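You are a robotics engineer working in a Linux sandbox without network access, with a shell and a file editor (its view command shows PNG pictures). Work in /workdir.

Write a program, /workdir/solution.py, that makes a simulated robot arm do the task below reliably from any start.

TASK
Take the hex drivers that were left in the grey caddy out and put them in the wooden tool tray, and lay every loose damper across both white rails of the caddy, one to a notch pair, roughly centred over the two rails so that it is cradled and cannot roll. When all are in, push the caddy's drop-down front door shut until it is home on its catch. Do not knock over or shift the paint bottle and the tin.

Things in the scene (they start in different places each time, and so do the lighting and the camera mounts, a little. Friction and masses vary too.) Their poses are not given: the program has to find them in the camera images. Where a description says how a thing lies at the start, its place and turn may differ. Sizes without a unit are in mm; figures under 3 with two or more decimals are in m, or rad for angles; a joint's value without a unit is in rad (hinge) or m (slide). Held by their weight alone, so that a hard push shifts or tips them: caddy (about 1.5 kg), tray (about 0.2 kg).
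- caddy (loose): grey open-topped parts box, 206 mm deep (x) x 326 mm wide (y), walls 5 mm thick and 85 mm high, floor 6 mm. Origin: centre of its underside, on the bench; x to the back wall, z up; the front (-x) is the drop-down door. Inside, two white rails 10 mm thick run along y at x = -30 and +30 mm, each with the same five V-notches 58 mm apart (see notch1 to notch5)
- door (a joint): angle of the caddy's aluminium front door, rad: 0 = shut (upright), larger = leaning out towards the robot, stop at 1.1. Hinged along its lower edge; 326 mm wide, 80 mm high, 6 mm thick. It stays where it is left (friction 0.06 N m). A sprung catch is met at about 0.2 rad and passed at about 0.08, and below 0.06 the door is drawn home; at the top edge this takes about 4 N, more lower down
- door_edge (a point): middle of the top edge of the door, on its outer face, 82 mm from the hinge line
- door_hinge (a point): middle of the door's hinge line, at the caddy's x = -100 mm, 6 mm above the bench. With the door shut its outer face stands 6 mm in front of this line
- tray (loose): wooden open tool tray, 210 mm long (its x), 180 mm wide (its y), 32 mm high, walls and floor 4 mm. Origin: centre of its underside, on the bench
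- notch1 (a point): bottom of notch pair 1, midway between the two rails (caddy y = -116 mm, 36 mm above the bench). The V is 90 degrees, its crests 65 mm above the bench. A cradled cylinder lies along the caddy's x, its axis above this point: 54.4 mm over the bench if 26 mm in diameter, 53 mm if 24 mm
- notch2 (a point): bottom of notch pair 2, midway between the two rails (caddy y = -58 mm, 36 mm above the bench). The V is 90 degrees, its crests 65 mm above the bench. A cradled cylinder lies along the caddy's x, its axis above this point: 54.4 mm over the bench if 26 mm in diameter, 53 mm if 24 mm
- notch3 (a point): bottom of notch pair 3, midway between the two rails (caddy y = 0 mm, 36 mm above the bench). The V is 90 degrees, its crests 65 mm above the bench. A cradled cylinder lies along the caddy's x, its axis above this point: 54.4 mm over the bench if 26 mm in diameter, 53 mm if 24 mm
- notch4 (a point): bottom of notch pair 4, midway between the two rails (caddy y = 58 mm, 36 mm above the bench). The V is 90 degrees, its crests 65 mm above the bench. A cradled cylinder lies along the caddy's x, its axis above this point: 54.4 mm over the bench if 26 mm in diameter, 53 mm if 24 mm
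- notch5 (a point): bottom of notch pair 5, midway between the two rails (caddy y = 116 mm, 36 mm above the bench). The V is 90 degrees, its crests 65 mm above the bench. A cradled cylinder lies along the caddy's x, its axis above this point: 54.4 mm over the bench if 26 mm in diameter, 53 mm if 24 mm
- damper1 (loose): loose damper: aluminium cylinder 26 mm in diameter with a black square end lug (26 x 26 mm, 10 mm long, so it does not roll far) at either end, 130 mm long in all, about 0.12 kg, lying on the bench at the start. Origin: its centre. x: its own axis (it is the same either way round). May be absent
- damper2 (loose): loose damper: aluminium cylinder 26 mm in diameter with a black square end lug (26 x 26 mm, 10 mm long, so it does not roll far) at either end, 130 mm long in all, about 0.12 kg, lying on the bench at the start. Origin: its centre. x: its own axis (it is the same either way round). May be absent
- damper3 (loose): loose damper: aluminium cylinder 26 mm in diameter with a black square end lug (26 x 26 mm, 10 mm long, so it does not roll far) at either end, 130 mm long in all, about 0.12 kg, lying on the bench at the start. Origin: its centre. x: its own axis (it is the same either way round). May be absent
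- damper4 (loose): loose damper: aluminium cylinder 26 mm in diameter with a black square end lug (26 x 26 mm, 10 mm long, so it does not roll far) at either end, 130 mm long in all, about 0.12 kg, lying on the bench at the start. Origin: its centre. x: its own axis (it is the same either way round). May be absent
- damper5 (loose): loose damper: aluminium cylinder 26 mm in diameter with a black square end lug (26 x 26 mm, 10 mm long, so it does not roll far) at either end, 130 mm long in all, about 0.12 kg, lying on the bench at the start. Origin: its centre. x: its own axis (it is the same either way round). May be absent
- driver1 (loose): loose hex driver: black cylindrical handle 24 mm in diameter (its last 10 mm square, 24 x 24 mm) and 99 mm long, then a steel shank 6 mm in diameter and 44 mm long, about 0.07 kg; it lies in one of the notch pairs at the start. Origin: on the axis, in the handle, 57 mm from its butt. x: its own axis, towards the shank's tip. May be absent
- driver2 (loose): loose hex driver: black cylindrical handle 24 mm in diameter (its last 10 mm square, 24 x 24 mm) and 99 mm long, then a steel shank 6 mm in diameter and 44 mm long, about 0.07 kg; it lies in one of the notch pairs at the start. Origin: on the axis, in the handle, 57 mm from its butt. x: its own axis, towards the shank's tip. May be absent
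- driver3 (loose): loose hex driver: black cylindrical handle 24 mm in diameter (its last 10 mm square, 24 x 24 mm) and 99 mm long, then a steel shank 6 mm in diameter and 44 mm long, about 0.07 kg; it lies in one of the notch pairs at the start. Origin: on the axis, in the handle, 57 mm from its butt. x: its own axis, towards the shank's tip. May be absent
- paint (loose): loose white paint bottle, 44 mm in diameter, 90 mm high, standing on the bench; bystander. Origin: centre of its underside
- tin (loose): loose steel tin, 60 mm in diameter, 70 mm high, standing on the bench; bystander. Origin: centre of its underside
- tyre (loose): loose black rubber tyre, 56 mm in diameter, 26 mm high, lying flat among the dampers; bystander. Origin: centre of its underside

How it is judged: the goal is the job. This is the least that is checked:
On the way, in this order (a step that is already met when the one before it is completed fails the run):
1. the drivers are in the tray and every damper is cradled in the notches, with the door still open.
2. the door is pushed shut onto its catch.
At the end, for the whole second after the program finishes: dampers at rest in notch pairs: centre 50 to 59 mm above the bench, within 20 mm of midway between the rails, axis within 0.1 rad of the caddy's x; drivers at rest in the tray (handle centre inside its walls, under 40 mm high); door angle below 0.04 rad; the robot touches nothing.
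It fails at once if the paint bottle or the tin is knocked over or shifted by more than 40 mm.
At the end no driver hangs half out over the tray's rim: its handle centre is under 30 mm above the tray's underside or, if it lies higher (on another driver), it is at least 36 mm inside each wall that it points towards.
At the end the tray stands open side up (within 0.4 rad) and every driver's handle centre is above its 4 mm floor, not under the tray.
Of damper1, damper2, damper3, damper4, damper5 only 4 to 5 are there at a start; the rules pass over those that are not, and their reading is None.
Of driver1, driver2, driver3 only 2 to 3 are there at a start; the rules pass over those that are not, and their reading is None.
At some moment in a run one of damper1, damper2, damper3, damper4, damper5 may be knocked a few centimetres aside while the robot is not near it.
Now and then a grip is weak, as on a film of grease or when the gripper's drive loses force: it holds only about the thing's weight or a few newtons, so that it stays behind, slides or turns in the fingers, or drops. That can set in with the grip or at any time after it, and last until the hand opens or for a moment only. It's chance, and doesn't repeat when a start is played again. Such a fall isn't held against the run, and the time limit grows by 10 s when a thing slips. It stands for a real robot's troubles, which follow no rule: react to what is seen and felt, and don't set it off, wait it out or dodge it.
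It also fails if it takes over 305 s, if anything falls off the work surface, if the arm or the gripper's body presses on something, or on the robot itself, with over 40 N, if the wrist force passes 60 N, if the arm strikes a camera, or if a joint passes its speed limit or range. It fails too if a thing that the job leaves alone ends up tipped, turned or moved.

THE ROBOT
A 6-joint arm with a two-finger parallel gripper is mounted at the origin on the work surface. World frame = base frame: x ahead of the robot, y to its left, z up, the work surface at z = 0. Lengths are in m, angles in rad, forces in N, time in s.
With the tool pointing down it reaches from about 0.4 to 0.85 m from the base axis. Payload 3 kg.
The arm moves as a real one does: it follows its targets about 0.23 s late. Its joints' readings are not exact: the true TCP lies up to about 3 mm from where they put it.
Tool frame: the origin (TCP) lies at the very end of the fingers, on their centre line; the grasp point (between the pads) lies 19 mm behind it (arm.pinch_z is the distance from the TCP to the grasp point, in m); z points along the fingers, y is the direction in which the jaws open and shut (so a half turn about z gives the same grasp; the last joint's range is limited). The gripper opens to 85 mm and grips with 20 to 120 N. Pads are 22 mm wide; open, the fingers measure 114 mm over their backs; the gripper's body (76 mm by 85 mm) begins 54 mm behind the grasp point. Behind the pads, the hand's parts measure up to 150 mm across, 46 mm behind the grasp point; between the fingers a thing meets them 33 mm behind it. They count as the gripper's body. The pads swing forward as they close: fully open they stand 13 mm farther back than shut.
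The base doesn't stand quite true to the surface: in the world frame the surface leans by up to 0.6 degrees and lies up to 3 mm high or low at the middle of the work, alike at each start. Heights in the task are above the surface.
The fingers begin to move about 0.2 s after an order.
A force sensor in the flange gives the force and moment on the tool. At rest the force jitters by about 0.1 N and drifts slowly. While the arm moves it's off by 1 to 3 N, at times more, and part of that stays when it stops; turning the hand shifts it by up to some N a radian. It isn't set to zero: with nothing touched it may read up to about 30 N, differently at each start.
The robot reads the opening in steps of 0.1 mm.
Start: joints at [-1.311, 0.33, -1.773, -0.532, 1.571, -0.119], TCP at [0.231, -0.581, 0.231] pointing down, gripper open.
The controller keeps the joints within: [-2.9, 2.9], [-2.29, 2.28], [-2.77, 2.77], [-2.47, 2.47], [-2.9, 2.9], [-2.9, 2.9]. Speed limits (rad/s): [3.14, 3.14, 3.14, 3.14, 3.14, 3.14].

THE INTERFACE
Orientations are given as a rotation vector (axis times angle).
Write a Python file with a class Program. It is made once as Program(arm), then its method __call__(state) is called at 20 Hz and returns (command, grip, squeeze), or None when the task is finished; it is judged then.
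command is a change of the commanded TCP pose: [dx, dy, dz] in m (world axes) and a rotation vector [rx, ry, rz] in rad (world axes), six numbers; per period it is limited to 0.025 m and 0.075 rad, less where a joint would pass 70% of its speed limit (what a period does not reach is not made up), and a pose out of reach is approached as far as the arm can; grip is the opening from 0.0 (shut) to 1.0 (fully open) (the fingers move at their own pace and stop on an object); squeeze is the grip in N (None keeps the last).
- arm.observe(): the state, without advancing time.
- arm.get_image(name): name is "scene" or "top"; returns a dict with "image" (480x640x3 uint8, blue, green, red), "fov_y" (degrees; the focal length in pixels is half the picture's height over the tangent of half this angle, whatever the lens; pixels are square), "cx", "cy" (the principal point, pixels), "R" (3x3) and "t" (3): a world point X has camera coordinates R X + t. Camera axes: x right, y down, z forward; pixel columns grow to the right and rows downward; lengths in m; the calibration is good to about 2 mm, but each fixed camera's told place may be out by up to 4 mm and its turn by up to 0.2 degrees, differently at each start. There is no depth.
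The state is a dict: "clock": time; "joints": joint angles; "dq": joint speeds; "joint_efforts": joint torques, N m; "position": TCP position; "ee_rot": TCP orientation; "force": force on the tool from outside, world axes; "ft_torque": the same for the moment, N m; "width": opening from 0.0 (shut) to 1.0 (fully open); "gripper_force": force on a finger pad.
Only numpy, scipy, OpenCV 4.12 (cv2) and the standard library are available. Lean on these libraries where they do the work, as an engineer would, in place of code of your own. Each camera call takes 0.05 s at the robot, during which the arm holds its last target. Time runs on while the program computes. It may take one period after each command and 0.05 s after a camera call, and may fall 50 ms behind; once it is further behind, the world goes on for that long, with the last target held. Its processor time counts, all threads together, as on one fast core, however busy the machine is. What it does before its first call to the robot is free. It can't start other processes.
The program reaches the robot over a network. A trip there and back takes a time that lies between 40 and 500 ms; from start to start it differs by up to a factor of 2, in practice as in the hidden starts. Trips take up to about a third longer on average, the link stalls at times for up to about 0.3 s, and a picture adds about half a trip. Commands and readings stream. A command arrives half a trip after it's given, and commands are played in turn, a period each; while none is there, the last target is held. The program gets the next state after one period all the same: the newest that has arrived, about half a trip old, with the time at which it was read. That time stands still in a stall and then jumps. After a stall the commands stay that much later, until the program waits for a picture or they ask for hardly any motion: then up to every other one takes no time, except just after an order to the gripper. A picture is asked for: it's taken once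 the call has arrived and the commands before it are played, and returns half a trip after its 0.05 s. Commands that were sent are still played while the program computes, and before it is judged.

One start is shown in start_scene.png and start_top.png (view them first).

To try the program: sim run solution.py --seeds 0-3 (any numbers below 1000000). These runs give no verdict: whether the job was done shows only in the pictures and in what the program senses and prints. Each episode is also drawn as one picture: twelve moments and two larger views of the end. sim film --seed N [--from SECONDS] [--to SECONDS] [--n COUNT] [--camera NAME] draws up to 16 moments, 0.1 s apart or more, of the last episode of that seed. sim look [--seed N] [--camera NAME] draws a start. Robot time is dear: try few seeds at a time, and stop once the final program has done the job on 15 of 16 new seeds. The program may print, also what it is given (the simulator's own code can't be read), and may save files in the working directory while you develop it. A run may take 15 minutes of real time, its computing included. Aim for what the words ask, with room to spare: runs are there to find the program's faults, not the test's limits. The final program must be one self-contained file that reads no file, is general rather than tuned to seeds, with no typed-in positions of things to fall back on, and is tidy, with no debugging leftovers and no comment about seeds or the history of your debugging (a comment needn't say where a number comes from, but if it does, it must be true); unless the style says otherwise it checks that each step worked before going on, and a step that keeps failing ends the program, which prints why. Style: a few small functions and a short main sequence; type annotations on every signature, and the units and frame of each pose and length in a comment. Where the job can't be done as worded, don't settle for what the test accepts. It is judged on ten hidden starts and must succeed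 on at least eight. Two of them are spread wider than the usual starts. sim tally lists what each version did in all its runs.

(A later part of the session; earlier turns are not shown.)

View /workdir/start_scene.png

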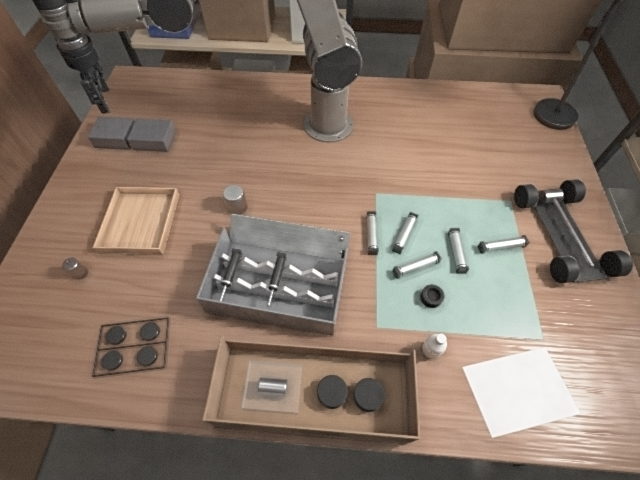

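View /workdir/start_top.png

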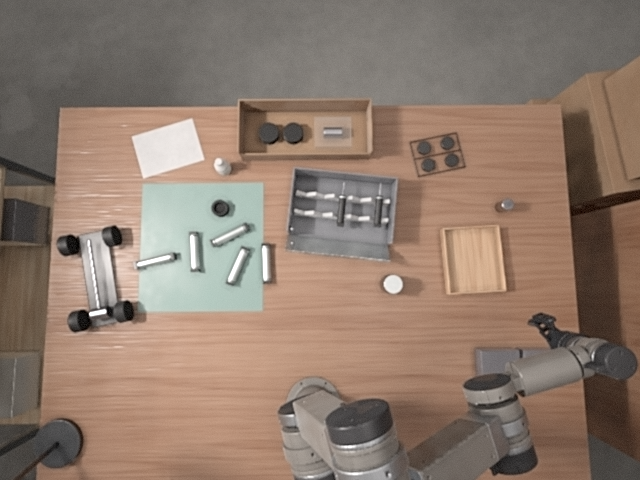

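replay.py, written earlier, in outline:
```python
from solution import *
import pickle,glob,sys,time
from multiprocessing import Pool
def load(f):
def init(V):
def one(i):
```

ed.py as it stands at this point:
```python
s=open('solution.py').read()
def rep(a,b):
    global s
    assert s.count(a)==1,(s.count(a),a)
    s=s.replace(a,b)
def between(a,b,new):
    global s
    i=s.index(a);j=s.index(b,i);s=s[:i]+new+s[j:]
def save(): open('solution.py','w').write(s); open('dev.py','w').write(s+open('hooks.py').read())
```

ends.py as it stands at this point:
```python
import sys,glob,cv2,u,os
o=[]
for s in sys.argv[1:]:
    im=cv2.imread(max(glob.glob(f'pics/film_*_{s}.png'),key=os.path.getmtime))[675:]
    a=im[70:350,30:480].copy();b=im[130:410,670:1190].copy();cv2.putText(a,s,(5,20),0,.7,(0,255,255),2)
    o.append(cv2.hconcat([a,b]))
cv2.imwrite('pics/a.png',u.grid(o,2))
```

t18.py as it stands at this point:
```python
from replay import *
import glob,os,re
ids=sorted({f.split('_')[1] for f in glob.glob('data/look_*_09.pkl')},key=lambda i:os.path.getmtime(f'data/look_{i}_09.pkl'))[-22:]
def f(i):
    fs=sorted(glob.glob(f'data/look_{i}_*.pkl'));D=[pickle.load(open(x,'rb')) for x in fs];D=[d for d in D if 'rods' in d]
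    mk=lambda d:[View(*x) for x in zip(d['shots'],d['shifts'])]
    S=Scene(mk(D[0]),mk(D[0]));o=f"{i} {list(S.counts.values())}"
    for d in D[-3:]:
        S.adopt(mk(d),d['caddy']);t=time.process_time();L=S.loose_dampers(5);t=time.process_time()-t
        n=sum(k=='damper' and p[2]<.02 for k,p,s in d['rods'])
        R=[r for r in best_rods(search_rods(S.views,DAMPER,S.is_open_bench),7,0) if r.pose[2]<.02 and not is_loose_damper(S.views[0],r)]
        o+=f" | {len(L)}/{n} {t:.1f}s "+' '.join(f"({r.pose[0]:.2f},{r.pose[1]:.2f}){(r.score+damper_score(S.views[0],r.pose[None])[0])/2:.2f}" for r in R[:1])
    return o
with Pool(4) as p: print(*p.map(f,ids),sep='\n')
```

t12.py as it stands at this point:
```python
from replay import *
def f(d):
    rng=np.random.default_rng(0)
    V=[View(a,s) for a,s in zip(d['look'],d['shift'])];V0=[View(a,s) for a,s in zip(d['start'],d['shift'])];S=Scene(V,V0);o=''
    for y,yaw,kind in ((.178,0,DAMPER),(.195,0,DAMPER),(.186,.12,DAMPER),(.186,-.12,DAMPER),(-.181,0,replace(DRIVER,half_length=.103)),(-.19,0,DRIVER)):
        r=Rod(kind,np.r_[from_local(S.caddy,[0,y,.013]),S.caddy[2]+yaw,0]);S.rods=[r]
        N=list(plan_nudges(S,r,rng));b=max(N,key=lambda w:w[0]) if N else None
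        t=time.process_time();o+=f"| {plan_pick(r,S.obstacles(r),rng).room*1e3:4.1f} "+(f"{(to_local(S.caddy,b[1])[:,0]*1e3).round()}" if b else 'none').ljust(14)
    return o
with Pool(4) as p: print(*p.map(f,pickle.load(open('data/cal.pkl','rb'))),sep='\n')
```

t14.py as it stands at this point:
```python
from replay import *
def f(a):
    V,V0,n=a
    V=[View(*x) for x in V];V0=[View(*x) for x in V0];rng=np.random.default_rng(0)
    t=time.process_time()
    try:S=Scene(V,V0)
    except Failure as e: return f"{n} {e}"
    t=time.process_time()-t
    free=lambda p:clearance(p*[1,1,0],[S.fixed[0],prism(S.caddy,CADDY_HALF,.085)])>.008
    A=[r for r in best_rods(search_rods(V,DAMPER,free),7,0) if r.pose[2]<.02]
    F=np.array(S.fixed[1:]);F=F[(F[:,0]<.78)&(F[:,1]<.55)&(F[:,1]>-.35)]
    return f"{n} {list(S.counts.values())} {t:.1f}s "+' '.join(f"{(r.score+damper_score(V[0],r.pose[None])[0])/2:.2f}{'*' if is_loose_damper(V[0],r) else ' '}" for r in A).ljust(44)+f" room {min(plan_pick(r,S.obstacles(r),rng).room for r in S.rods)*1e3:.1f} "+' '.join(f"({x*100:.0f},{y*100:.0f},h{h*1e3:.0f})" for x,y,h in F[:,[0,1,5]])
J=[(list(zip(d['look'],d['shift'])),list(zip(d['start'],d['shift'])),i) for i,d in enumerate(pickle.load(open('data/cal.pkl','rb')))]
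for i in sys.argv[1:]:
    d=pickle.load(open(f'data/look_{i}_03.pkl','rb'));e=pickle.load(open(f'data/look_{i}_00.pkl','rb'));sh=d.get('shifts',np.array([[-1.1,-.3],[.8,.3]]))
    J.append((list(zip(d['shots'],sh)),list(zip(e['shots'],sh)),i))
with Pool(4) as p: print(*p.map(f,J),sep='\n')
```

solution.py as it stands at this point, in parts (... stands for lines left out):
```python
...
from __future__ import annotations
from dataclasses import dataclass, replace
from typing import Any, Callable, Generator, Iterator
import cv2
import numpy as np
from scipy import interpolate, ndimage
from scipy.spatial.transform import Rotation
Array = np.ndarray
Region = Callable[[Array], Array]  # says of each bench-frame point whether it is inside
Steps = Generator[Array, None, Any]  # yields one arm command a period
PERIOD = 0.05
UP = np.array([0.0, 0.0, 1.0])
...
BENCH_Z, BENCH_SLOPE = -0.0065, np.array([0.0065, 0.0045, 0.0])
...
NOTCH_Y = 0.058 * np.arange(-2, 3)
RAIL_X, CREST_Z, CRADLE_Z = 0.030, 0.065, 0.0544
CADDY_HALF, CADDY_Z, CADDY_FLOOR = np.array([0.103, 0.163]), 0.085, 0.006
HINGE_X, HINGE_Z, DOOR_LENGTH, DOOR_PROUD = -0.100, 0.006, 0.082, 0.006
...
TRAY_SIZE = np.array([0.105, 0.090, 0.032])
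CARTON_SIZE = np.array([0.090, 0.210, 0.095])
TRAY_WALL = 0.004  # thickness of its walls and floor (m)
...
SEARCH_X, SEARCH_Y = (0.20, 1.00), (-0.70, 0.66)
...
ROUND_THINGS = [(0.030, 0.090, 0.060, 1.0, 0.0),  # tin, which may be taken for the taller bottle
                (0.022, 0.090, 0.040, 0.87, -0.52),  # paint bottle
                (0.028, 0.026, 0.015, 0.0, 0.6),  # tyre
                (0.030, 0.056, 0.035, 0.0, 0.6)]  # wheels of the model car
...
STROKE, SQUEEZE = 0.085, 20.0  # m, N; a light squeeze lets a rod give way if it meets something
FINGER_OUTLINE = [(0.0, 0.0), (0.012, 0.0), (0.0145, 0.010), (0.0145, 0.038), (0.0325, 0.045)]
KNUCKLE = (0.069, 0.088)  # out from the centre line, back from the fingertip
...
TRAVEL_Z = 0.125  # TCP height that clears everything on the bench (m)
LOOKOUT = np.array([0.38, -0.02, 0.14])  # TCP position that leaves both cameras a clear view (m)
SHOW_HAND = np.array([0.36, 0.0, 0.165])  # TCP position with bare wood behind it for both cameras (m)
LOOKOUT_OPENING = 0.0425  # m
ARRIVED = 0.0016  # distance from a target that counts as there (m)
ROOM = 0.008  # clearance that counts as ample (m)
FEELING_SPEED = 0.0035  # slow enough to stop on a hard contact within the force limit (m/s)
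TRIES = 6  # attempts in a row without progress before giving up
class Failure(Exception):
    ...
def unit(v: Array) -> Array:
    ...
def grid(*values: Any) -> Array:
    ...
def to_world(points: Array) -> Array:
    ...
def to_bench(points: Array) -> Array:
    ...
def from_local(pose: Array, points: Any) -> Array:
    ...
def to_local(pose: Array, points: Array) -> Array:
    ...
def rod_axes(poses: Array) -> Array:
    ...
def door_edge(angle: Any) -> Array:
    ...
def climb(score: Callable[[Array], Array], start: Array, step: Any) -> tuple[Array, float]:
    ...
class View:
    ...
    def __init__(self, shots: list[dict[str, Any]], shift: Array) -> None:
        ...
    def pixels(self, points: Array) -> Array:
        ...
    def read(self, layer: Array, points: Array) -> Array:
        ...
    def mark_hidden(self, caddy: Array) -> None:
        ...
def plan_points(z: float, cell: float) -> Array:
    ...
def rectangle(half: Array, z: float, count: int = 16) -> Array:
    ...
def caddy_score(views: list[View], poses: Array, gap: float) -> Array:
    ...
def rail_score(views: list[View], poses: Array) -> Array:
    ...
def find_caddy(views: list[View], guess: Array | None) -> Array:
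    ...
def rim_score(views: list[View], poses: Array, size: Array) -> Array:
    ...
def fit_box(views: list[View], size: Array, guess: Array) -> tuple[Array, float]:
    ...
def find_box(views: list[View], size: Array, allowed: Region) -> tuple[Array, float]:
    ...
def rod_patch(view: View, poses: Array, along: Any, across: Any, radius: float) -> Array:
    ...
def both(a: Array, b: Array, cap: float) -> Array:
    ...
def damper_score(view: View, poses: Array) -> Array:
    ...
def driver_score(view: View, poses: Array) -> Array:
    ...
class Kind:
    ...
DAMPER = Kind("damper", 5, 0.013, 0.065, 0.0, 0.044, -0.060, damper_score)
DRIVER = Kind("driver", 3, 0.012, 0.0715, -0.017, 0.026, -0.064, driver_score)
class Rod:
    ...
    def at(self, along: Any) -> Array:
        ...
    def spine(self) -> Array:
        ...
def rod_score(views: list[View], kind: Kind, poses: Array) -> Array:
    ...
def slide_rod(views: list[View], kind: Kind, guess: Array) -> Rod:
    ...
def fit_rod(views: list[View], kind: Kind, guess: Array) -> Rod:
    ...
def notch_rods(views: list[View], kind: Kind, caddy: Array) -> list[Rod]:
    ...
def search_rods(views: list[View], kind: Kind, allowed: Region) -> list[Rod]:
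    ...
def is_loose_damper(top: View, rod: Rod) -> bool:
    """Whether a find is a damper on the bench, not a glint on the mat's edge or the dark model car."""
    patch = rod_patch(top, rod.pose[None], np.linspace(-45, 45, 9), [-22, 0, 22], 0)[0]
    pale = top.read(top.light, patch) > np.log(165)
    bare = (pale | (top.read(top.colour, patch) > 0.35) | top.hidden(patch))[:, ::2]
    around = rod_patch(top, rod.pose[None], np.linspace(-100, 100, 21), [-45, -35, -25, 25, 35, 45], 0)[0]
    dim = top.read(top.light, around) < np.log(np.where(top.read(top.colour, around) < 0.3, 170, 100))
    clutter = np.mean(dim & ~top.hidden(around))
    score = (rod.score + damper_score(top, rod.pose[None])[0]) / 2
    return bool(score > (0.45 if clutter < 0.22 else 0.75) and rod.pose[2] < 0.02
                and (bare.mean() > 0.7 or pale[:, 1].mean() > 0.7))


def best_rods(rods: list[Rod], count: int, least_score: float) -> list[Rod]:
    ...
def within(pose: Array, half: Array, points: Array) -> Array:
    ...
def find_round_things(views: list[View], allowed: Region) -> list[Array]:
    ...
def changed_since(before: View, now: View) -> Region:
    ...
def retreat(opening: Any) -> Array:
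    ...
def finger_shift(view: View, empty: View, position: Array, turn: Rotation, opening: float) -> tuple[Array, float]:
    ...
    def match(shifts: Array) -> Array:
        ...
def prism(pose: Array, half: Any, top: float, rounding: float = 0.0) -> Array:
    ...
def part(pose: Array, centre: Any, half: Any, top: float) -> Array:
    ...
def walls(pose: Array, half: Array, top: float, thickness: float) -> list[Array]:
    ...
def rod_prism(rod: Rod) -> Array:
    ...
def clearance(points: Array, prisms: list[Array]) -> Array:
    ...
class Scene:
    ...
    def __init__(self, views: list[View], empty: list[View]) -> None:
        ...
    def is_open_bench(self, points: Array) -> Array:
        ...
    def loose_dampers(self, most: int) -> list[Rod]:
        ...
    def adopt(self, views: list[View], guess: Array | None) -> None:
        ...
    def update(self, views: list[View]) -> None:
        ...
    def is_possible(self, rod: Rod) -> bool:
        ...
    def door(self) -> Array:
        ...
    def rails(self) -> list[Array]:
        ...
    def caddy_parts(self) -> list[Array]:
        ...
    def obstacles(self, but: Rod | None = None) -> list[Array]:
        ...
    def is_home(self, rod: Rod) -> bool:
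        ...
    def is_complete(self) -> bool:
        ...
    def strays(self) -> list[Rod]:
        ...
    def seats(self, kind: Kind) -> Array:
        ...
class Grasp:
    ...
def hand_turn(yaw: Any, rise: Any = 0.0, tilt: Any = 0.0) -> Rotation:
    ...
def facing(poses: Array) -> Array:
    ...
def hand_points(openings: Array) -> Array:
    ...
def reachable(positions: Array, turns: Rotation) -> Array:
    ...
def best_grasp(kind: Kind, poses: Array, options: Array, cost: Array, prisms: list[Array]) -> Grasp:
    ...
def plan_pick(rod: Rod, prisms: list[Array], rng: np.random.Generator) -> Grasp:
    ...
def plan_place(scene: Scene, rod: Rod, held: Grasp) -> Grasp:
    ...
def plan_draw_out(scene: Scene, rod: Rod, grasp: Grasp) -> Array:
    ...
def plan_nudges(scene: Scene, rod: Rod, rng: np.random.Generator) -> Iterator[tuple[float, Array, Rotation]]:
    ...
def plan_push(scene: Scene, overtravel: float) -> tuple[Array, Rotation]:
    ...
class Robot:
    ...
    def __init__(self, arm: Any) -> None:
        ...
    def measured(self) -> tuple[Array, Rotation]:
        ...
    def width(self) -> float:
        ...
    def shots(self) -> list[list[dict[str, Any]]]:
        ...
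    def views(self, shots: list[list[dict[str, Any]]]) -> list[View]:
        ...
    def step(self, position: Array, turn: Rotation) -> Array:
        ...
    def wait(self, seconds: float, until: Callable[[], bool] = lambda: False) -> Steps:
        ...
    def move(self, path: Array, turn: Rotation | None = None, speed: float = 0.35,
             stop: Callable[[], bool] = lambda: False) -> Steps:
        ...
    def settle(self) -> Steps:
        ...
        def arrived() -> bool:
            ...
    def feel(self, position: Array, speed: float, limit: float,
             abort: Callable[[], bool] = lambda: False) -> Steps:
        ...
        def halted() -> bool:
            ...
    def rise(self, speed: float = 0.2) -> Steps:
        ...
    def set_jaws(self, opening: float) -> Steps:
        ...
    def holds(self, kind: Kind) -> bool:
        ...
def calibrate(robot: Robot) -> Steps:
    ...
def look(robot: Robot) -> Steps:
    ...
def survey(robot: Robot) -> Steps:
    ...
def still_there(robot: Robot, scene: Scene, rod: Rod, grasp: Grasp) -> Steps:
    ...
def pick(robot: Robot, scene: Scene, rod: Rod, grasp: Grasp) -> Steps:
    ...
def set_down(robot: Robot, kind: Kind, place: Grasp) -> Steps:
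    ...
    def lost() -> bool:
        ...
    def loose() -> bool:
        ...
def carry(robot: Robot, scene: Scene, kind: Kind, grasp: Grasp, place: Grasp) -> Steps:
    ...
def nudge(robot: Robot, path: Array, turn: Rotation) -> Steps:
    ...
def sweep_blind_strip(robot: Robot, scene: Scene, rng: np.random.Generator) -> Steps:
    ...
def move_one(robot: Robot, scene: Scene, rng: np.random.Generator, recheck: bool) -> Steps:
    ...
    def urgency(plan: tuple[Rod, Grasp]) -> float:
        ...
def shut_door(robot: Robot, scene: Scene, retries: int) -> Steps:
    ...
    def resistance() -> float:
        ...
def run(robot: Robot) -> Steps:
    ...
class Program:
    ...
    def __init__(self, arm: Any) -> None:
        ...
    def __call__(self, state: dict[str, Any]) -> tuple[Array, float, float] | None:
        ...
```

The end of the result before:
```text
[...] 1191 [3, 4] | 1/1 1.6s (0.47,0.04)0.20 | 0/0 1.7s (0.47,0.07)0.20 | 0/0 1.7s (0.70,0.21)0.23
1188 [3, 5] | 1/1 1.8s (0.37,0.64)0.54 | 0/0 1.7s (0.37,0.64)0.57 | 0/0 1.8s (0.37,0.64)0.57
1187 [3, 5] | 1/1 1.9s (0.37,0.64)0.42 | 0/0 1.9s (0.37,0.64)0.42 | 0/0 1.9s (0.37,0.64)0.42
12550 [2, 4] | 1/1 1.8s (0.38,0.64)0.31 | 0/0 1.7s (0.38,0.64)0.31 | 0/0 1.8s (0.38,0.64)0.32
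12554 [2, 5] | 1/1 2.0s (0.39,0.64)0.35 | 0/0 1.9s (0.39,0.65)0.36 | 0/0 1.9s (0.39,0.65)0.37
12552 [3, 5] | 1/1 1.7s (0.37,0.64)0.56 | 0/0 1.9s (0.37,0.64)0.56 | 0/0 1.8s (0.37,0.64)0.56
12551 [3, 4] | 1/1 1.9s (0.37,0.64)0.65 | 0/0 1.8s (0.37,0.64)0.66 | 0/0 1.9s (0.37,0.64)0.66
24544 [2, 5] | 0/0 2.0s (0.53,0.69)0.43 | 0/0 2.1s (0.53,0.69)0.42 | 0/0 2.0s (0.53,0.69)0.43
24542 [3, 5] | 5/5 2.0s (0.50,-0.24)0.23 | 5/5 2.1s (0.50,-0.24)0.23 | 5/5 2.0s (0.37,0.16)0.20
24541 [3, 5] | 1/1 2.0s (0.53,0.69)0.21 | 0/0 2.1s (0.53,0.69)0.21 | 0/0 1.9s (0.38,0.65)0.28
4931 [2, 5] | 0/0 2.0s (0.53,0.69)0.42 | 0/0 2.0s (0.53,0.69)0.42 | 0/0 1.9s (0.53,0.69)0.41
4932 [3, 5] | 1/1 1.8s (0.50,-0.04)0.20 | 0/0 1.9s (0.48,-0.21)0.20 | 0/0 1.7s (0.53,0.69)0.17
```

```bash
cd /workdir && cat > t19.py <<'E'
from replay import *
import glob,os
ids=sorted({f.split('_')[1] for f in glob.glob('data/look_*_09.pkl')},key=lambda i:os.path.getmtime(f'data/look_{i}_09.pkl'))[-22:]
cal=pickle.load(open('data/cal.pkl','rb'))
def f(i):
    if isinstance(i,int): V=[View(*x) for x in zip(cal[i]['look'],cal[i]['shift'])]
    else:
        d=pickle.load(open(f'data/look_{i}_03.pkl','rb'));V=[View(*x) for x in zip(d['shots'],d['shifts'])]
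    S=Scene(V,V);top=V[0];o=[]
    for rod in best_rods(search_rods(V,DAMPER,S.is_open_bench),8,.3):
        if rod.pose[2]>.02: continue
        patch = rod_patch(top, rod.pose[None], np.linspace(-45, 45, 9), [-22, 0, 22], 0)[0]
        pale = top.read(top.light, patch) > np.log(165)
        bare = (pale | (top.read(top.colour, patch) > 0.35) | top.hidden(patch))[:, ::2]
        around = rod_patch(top, rod.pose[None], np.linspace(-100, 100, 21), [-45, -35, -25, 25, 35, 45], 0)[0]
        dim = top.read(top.light, around) < np.log(np.where(top.read(top.colour, around) < 0.3, 170, 100))
        o.append([is_loose_damper(top,rod),*rod.pose[:2],(rod.score + damper_score(top, rod.pose[None])[0]) / 2,np.mean(dim & ~top.hidden(around)),bare.mean(),pale[:,1].mean()])
    return o
with Pool(4) as p: A=np.array(sum(p.map(f,ids+list(range(16))),[]))
np.set_printoptions(precision=2,suppress=True)
print(np.unique(A[(A[:,0]==0)&(A[:,3]>.38)].round(2),axis=0));T=A[A[:,0]==1];print(len(T));print(np.unique(T[(T[:,3]<.68)|(T[:,4]>.12)|(T[:,5]<.8)].round(2),axis=0))
E
OMP_NUM_THREADS=1 python3 t19.py
```

```text
[[0.   0.37 0.64 0.42 0.28 1.   1.  ]
 [0.   0.37 0.64 0.56 0.29 1.   1.  ]
 [0.   0.37 0.64 0.65 0.31 0.89 1.  ]
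 [0.   0.38 0.64 0.55 0.42 0.5  0.  ]
 [0.   0.38 0.64 0.56 0.41 0.5  0.  ]
 [0.   0.44 0.65 0.43 0.52 0.5  0.  ]
 [0.   0.44 0.65 0.44 0.51 0.5  0.  ]
 [0.   0.53 0.69 0.42 0.42 0.56 0.11]
 [0.   0.53 0.69 0.44 0.42 0.56 0.11]
 [0.   0.53 0.69 0.45 0.42 0.56 0.11]]
178
[[1.   0.32 0.32 0.91 0.01 0.78 1.  ]
 [1.   0.37 0.21 0.88 0.01 0.78 1.  ]
 [1.   0.39 0.49 0.89 0.03 0.61 1.  ]
 [1.   0.46 0.48 1.04 0.16 0.83 1.  ]
 [1.   0.48 0.16 0.61 0.01 1.   1.  ]
 [1.   0.5  0.5  0.67 0.01 1.   1.  ]
 [1.   0.51 0.49 1.05 0.16 0.89 1.  ]
 [1.   0.54 0.46 0.86 0.   0.5  1.  ]
 [1.   0.61 0.29 0.98 0.   0.5  1.  ]
 [1.   0.61 0.29 1.   0.   0.5  1.  ]
 [1.   0.62 0.29 0.89 0.01 0.67 1.  ]
 [1.   0.65 0.18 1.18 0.05 0.72 1.  ]
 [1.   0.68 0.18 1.01 0.08 0.67 1.  ]
 [1.   0.69 0.18 1.01 0.06 0.67 1.  ]]
```

```bash
cd /workdir && cat > e.py <<'E'
from ed import *
rep('''    return bool(score > (0.45 if clutter < 0.22 else 0.75) and rod.pose[2] < 0.02
                and (bare.mean() > 0.7 or pale[:, 1].mean() > 0.7))''','''    return bool(score > 0.43 + 1.6 * clutter and rod.pose[2] < 0.02
                and (bare.mean() > 0.7 or pale[:, 1].mean() > 0.7))''')
save()
E
python3 e.py; OMP_NUM_THREADS=1 python3 t14.py 1185 1187 1188 1191 12550 12551 12552 | cut -c1-62; cp solution.py frozen2.py; sim run solution.py --seeds 205,208-210
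```

```text
0 [2, 4] 4.0s 1.07* 1.05* 0.96* 0.93* 0.20  0.20           roo
1 [3, 5] 4.0s 1.02* 0.93* 0.82* 0.79* 0.67*                roo
2 [3, 5] 4.0s 1.11* 1.05* 1.04* 0.99* 0.91* 0.20           roo
3 [2, 4] 3.4s 0.98* 1.02* 1.04* 0.98* 0.27                 roo
4 [2, 4] 3.8s 0.89* 0.86* 0.91* 0.81* 0.20                 roo
5 [2, 4] 3.8s 0.98* 1.00* 0.93* 0.55  0.78* 0.20           roo
6 [3, 5] 4.5s 1.10* 1.02* 0.89* 0.85* 0.74* 0.34  0.30     roo
7 [2, 4] 3.7s 1.09* 1.03* 1.07* 1.03* 0.20                 roo
8 [3, 4] 3.5s 1.17* 1.03* 1.07* 1.10* 0.20                 roo
9 [2, 5] 4.1s 1.17* 0.94* 1.04* 0.74* 0.72* 0.44           roo
10 [3, 5] 3.7s 1.18* 0.99* 0.96* 0.99* 0.88* 0.22  0.20     ro
11 [2, 5] 3.8s 1.21* 1.05* 0.88* 0.96* 0.88*                ro
12 [2, 5] 4.2s 1.24* 1.09* 1.09* 1.01* 0.89* 0.24  0.28     ro
13 [3, 5] 4.1s 1.14* 1.12* 0.92* 0.87* 0.82* 0.21  0.27     ro
14 [2, 5] 4.4s 1.06* 0.98* 1.04* 0.94* 0.81* 0.45  0.37     ro
15 [3, 5] 4.0s 0.99* 0.77* 0.69* 0.74* 0.70*                ro
1185 [2, 4] 3.9s 0.67* 0.67* 0.59* 0.54* 0.20  0.20           
1187 [3, 5] 4.0s 1.01* 0.90* 0.92* 0.91* 0.87* 0.42           
1188 [3, 5] 3.9s 1.05* 0.97* 0.97* 0.89* 0.84* 0.56  0.22     
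1191 [3, 4] 3.4s 1.10* 0.90* 0.90* 0.80* 0.20                 
12550 [2, 4] 3.8s 0.92* 0.88* 0.76* 0.61* 0.32  0.20          
12551 [3, 4] 4.0s 1.35* 1.08* 1.04* 0.78* 0.65  0.18  0.20    
12552 [3, 5] 4.2s 1.05* 0.97* 0.97* 0.89* 0.84* 0.56  0.22    
seed 205: ran (142.98 s, 21.61 s of it while the program computed)
  peaks (forces smoothed over 0.04 s; joint_speed as a share of its limit): {'wrist_N': 4.5, 'joint_speed': 0.52}
  printed:
    13 s: only 2 drivers and 3 dampers can be made out; looking again
    Done: the drivers are in the tray, the dampers are cradled and the door is shut.
seed 208: ran (154.22 s, 17.98 s of it while the program computed)
  peaks (forces smoothed over 0.04 s; joint_speed as a share of its limit): {'wrist_N': 4.55, 'joint_speed': 0.52}
  printed:
    Done: the drivers are in the tray, the dampers are cradled and the door is shut.
seed 209: ran (154.56 s, 21.42 s of it while the program computed)
  peaks (forces smoothed over 0.04 s; joint_speed as a share of its limit): {'wrist_N': 5.34, 'joint_speed': 0.52}
  printed:
    Done: the drivers are in the tray, the dampers are cradled and the door is shut.
seed 210: ran (156.03 s, 21.46 s of it while the program computed)
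  peaks (forces smoothed over 0.04 s; joint_speed as a share of its limit): {'wrist_N': 6.22, 'joint_speed': 0.52}
  printed:
    Done: the drivers are in the tray, the dampers are cradled and the door is shut.
seed 205 drawn, picture: /workdir/pics/film_86_205.png
seed 208 drawn, picture: /workdir/pics/film_86_208.png
seed 209 drawn, picture: /workdir/pics/film_86_209.png
seed 210 drawn, picture: /workdir/pics/film_86_210.png
4 run
```

```bash
cd /workdir && sim run solution.py --seeds 211-214 | grep -v drawn; sim run solution.py --seeds 215-218 | grep -v drawn; python3 ends.py 208 209 210 211 212 213 214 215 216 217 218 205
```

View /workdir/pics/a.png

```text
seed 211: ran (177.32 s, 25.89 s of it while the program computed)
  peaks (forces smoothed over 0.04 s; joint_speed as a share of its limit): {'wrist_N': 5.57, 'joint_speed': 0.52}
  printed:
    Done: the drivers are in the tray, the dampers are cradled and the door is shut.
seed 212: ran (169.22 s, 28.65 s of it while the program computed)
  peaks (forces smoothed over 0.04 s; joint_speed as a share of its limit): {'wrist_N': 6.02, 'joint_speed': 0.52}
  printed:
    94 s: damper: it slipped out of the fingers
    Done: the drivers are in the tray, the dampers are cradled and the door is shut.
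seed 213: ran (141.51 s, 23.43 s of it while the program computed)
  peaks (forces smoothed over 0.04 s; joint_speed as a share of its limit): {'wrist_N': 5.93, 'joint_speed': 0.52}
  printed:
    Done: the drivers are in the tray, the dampers are cradled and the door is shut.
seed 214: ran (170.59 s, 21.51 s of it while the program computed)
  peaks (forces smoothed over 0.04 s; joint_speed as a share of its limit): {'wrist_N': 4.78, 'joint_speed': 0.51}
  printed:
    Done: the drivers are in the tray, the dampers are cradled and the door is shut.
4 run
seed 215: ran (164.58 s, 27.11 s of it while the program computed)
  peaks (forces smoothed over 0.04 s; joint_speed as a share of its limit): {'wrist_N': 5.32, 'joint_speed': 0.59}
  printed:
    Done: the drivers are in the tray, the dampers are cradled and the door is shut.
seed 216: ran (162.63 s, 26.32 s of it while the program computed)
  peaks (forces smoothed over 0.04 s; joint_speed as a share of its limit): {'wrist_N': 7.54, 'joint_speed': 0.63}
  printed:
    93 s: damper: it slipped out of the fingers
    Done: the drivers are in the tray, the dampers are cradled and the door is shut.
seed 217: ran (176.88 s, 25.01 s of it while the program computed)
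  peaks (forces smoothed over 0.04 s; joint_speed as a share of its limit): {'wrist_N': 5.29, 'joint_speed': 0.52}
  printed:
    Done: the drivers are in the tray, the dampers are cradled and the door is shut.
seed 218: ran (139.54 s, 22.95 s of it while the program computed)
  peaks (forces smoothed over 0.04 s; joint_speed as a share of its limit): {'wrist_N': 4.43, 'joint_speed': 0.52}
  printed:
    Done: the drivers are in the tray, the dampers are cradled and the door is shut.
4 run
```

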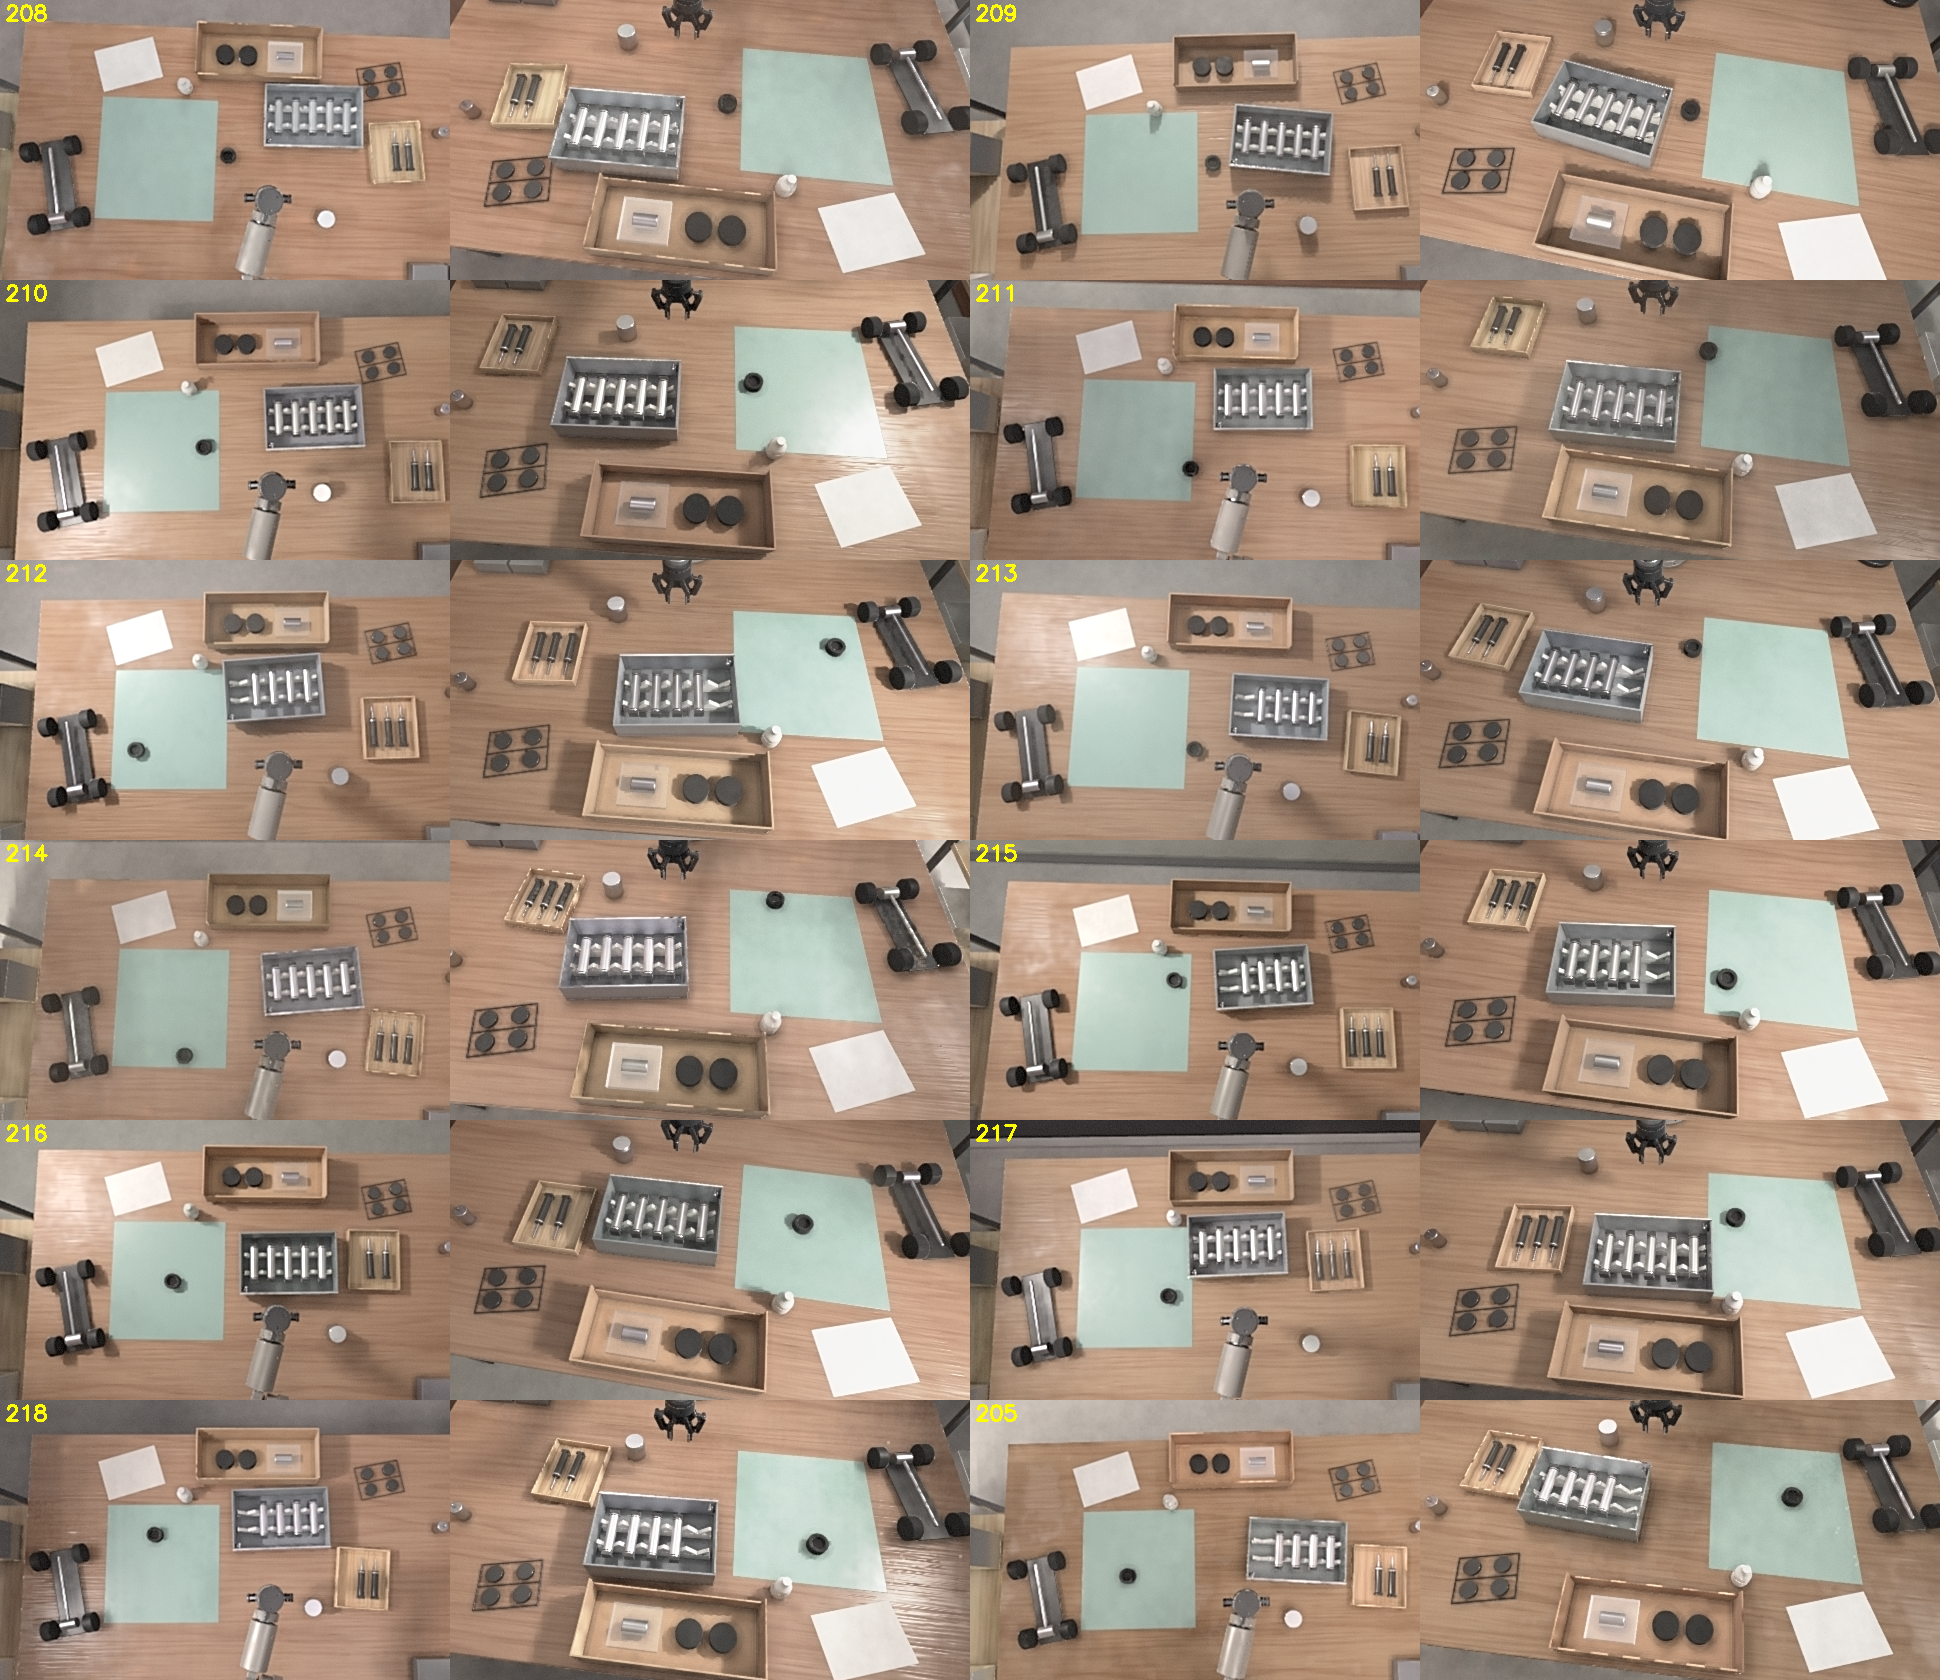

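```bash
cd /workdir && sim run solution.py --seeds 219-223 | grep -v drawn; python3 ends.py 219 220 221 222 223 223; sim tally | tail -7; cmp solution.py frozen2.py && wc -l solution.py; grep -nE "open\(|pickle|seed|debug|TODO" solution.py
```

View /workdir/pics/a.png

```text
seed 219: ran (159.82 s, 25.26 s of it while the program computed)
  peaks (forces smoothed over 0.04 s; joint_speed as a share of its limit): {'wrist_N': 6.46, 'joint_speed': 0.52}
  printed:
    Done: the drivers are in the tray, the dampers are cradled and the door is shut.
seed 220: ran (169.32 s, 22.67 s of it while the program computed)
  peaks (forces smoothed over 0.04 s; joint_speed as a share of its limit): {'wrist_N': 6.0, 'joint_speed': 0.62}
  printed:
    Done: the drivers are in the tray, the dampers are cradled and the door is shut.
seed 221: ran (154.15 s, 25.57 s of it while the program computed)
  peaks (forces smoothed over 0.04 s; joint_speed as a share of its limit): {'wrist_N': 6.15, 'joint_speed': 0.52}
  printed:
    Done: the drivers are in the tray, the dampers are cradled and the door is shut.
seed 222: ran (181.21 s, 28.17 s of it while the program computed)
  peaks (forces smoothed over 0.04 s; joint_speed as a share of its limit): {'wrist_N': 5.92, 'joint_speed': 0.6}
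  printed:
    76 s: damper: it slipped out of the fingers
    106 s: damper: it slipped out of the fingers
    Done: the drivers are in the tray, the dampers are cradled and the door is shut.
seed 223: ran (139.87 s, 24.77 s of it while the program computed)
  peaks (forces smoothed over 0.04 s; joint_speed as a share of its limit): {'wrist_N': 4.67, 'joint_speed': 0.52}
  printed:
    Done: the drivers are in the tray, the dampers are cradled and the door is shut.
5 run
version 13, dev.py: 4 runs, on seeds 100-103; peak wrist force 5 N, highest fall 16 mm, largest shift of a thing to be left alone 0 mm
version 14, dev.py: 4 runs, on seeds 100,102,104-105; peak wrist force 11 N, highest fall 9 mm, largest shift of a thing to be left alone 0 mm
version 15, devdrop.py: 3 runs, on seeds 13-15; peak wrist force 9 N, highest fall 100 mm, largest shift of a thing to be left alone 0 mm
version 16, devdrop.py: 2 runs, on seeds 14-15; peak wrist force 7 N, highest fall 100 mm, largest shift of a thing to be left alone 0 mm
version 17, solution.py: 8 runs, on seeds 200-207; peak wrist force 6 N, highest fall 13 mm, largest shift of a thing to be left alone 0 mm
version 18, dev.py: 1 runs, on seeds 205; peak wrist force 1 N, highest fall 0 mm, largest shift of a thing to be left alone 0 mm
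version 19, solution.py as it stands: 17 runs, on seeds 205,208-223; peak wrist force 8 N, highest fall 25 mm, largest shift of a thing to be left alone 0 mm
1175 solution.py
```

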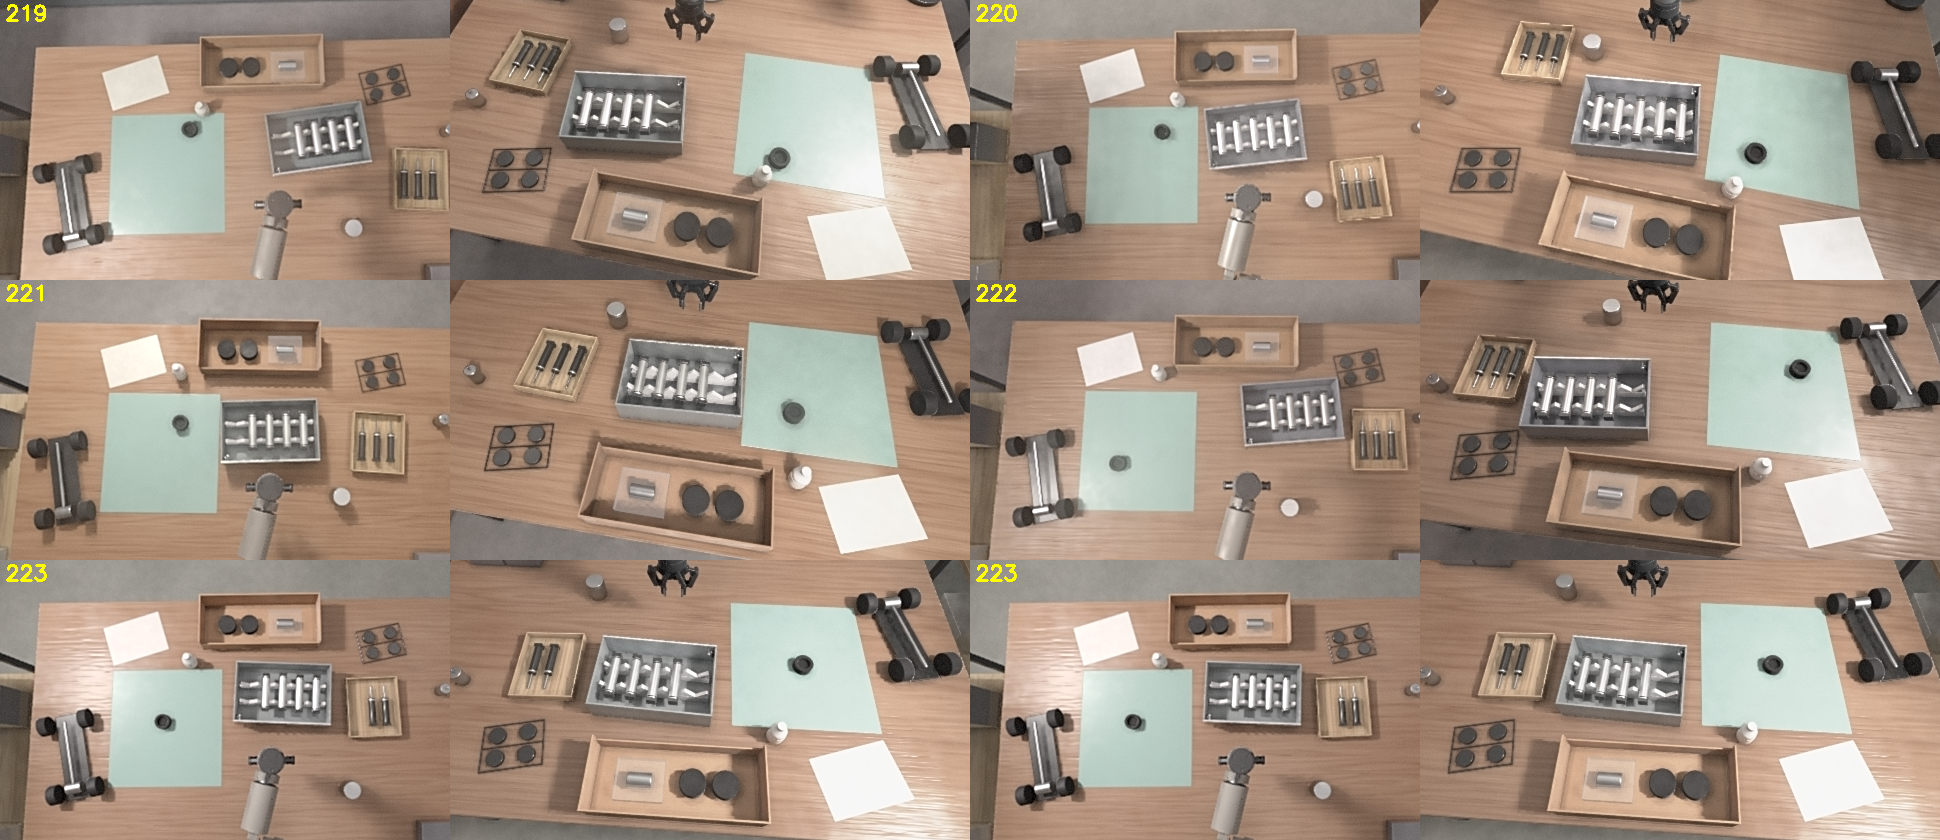

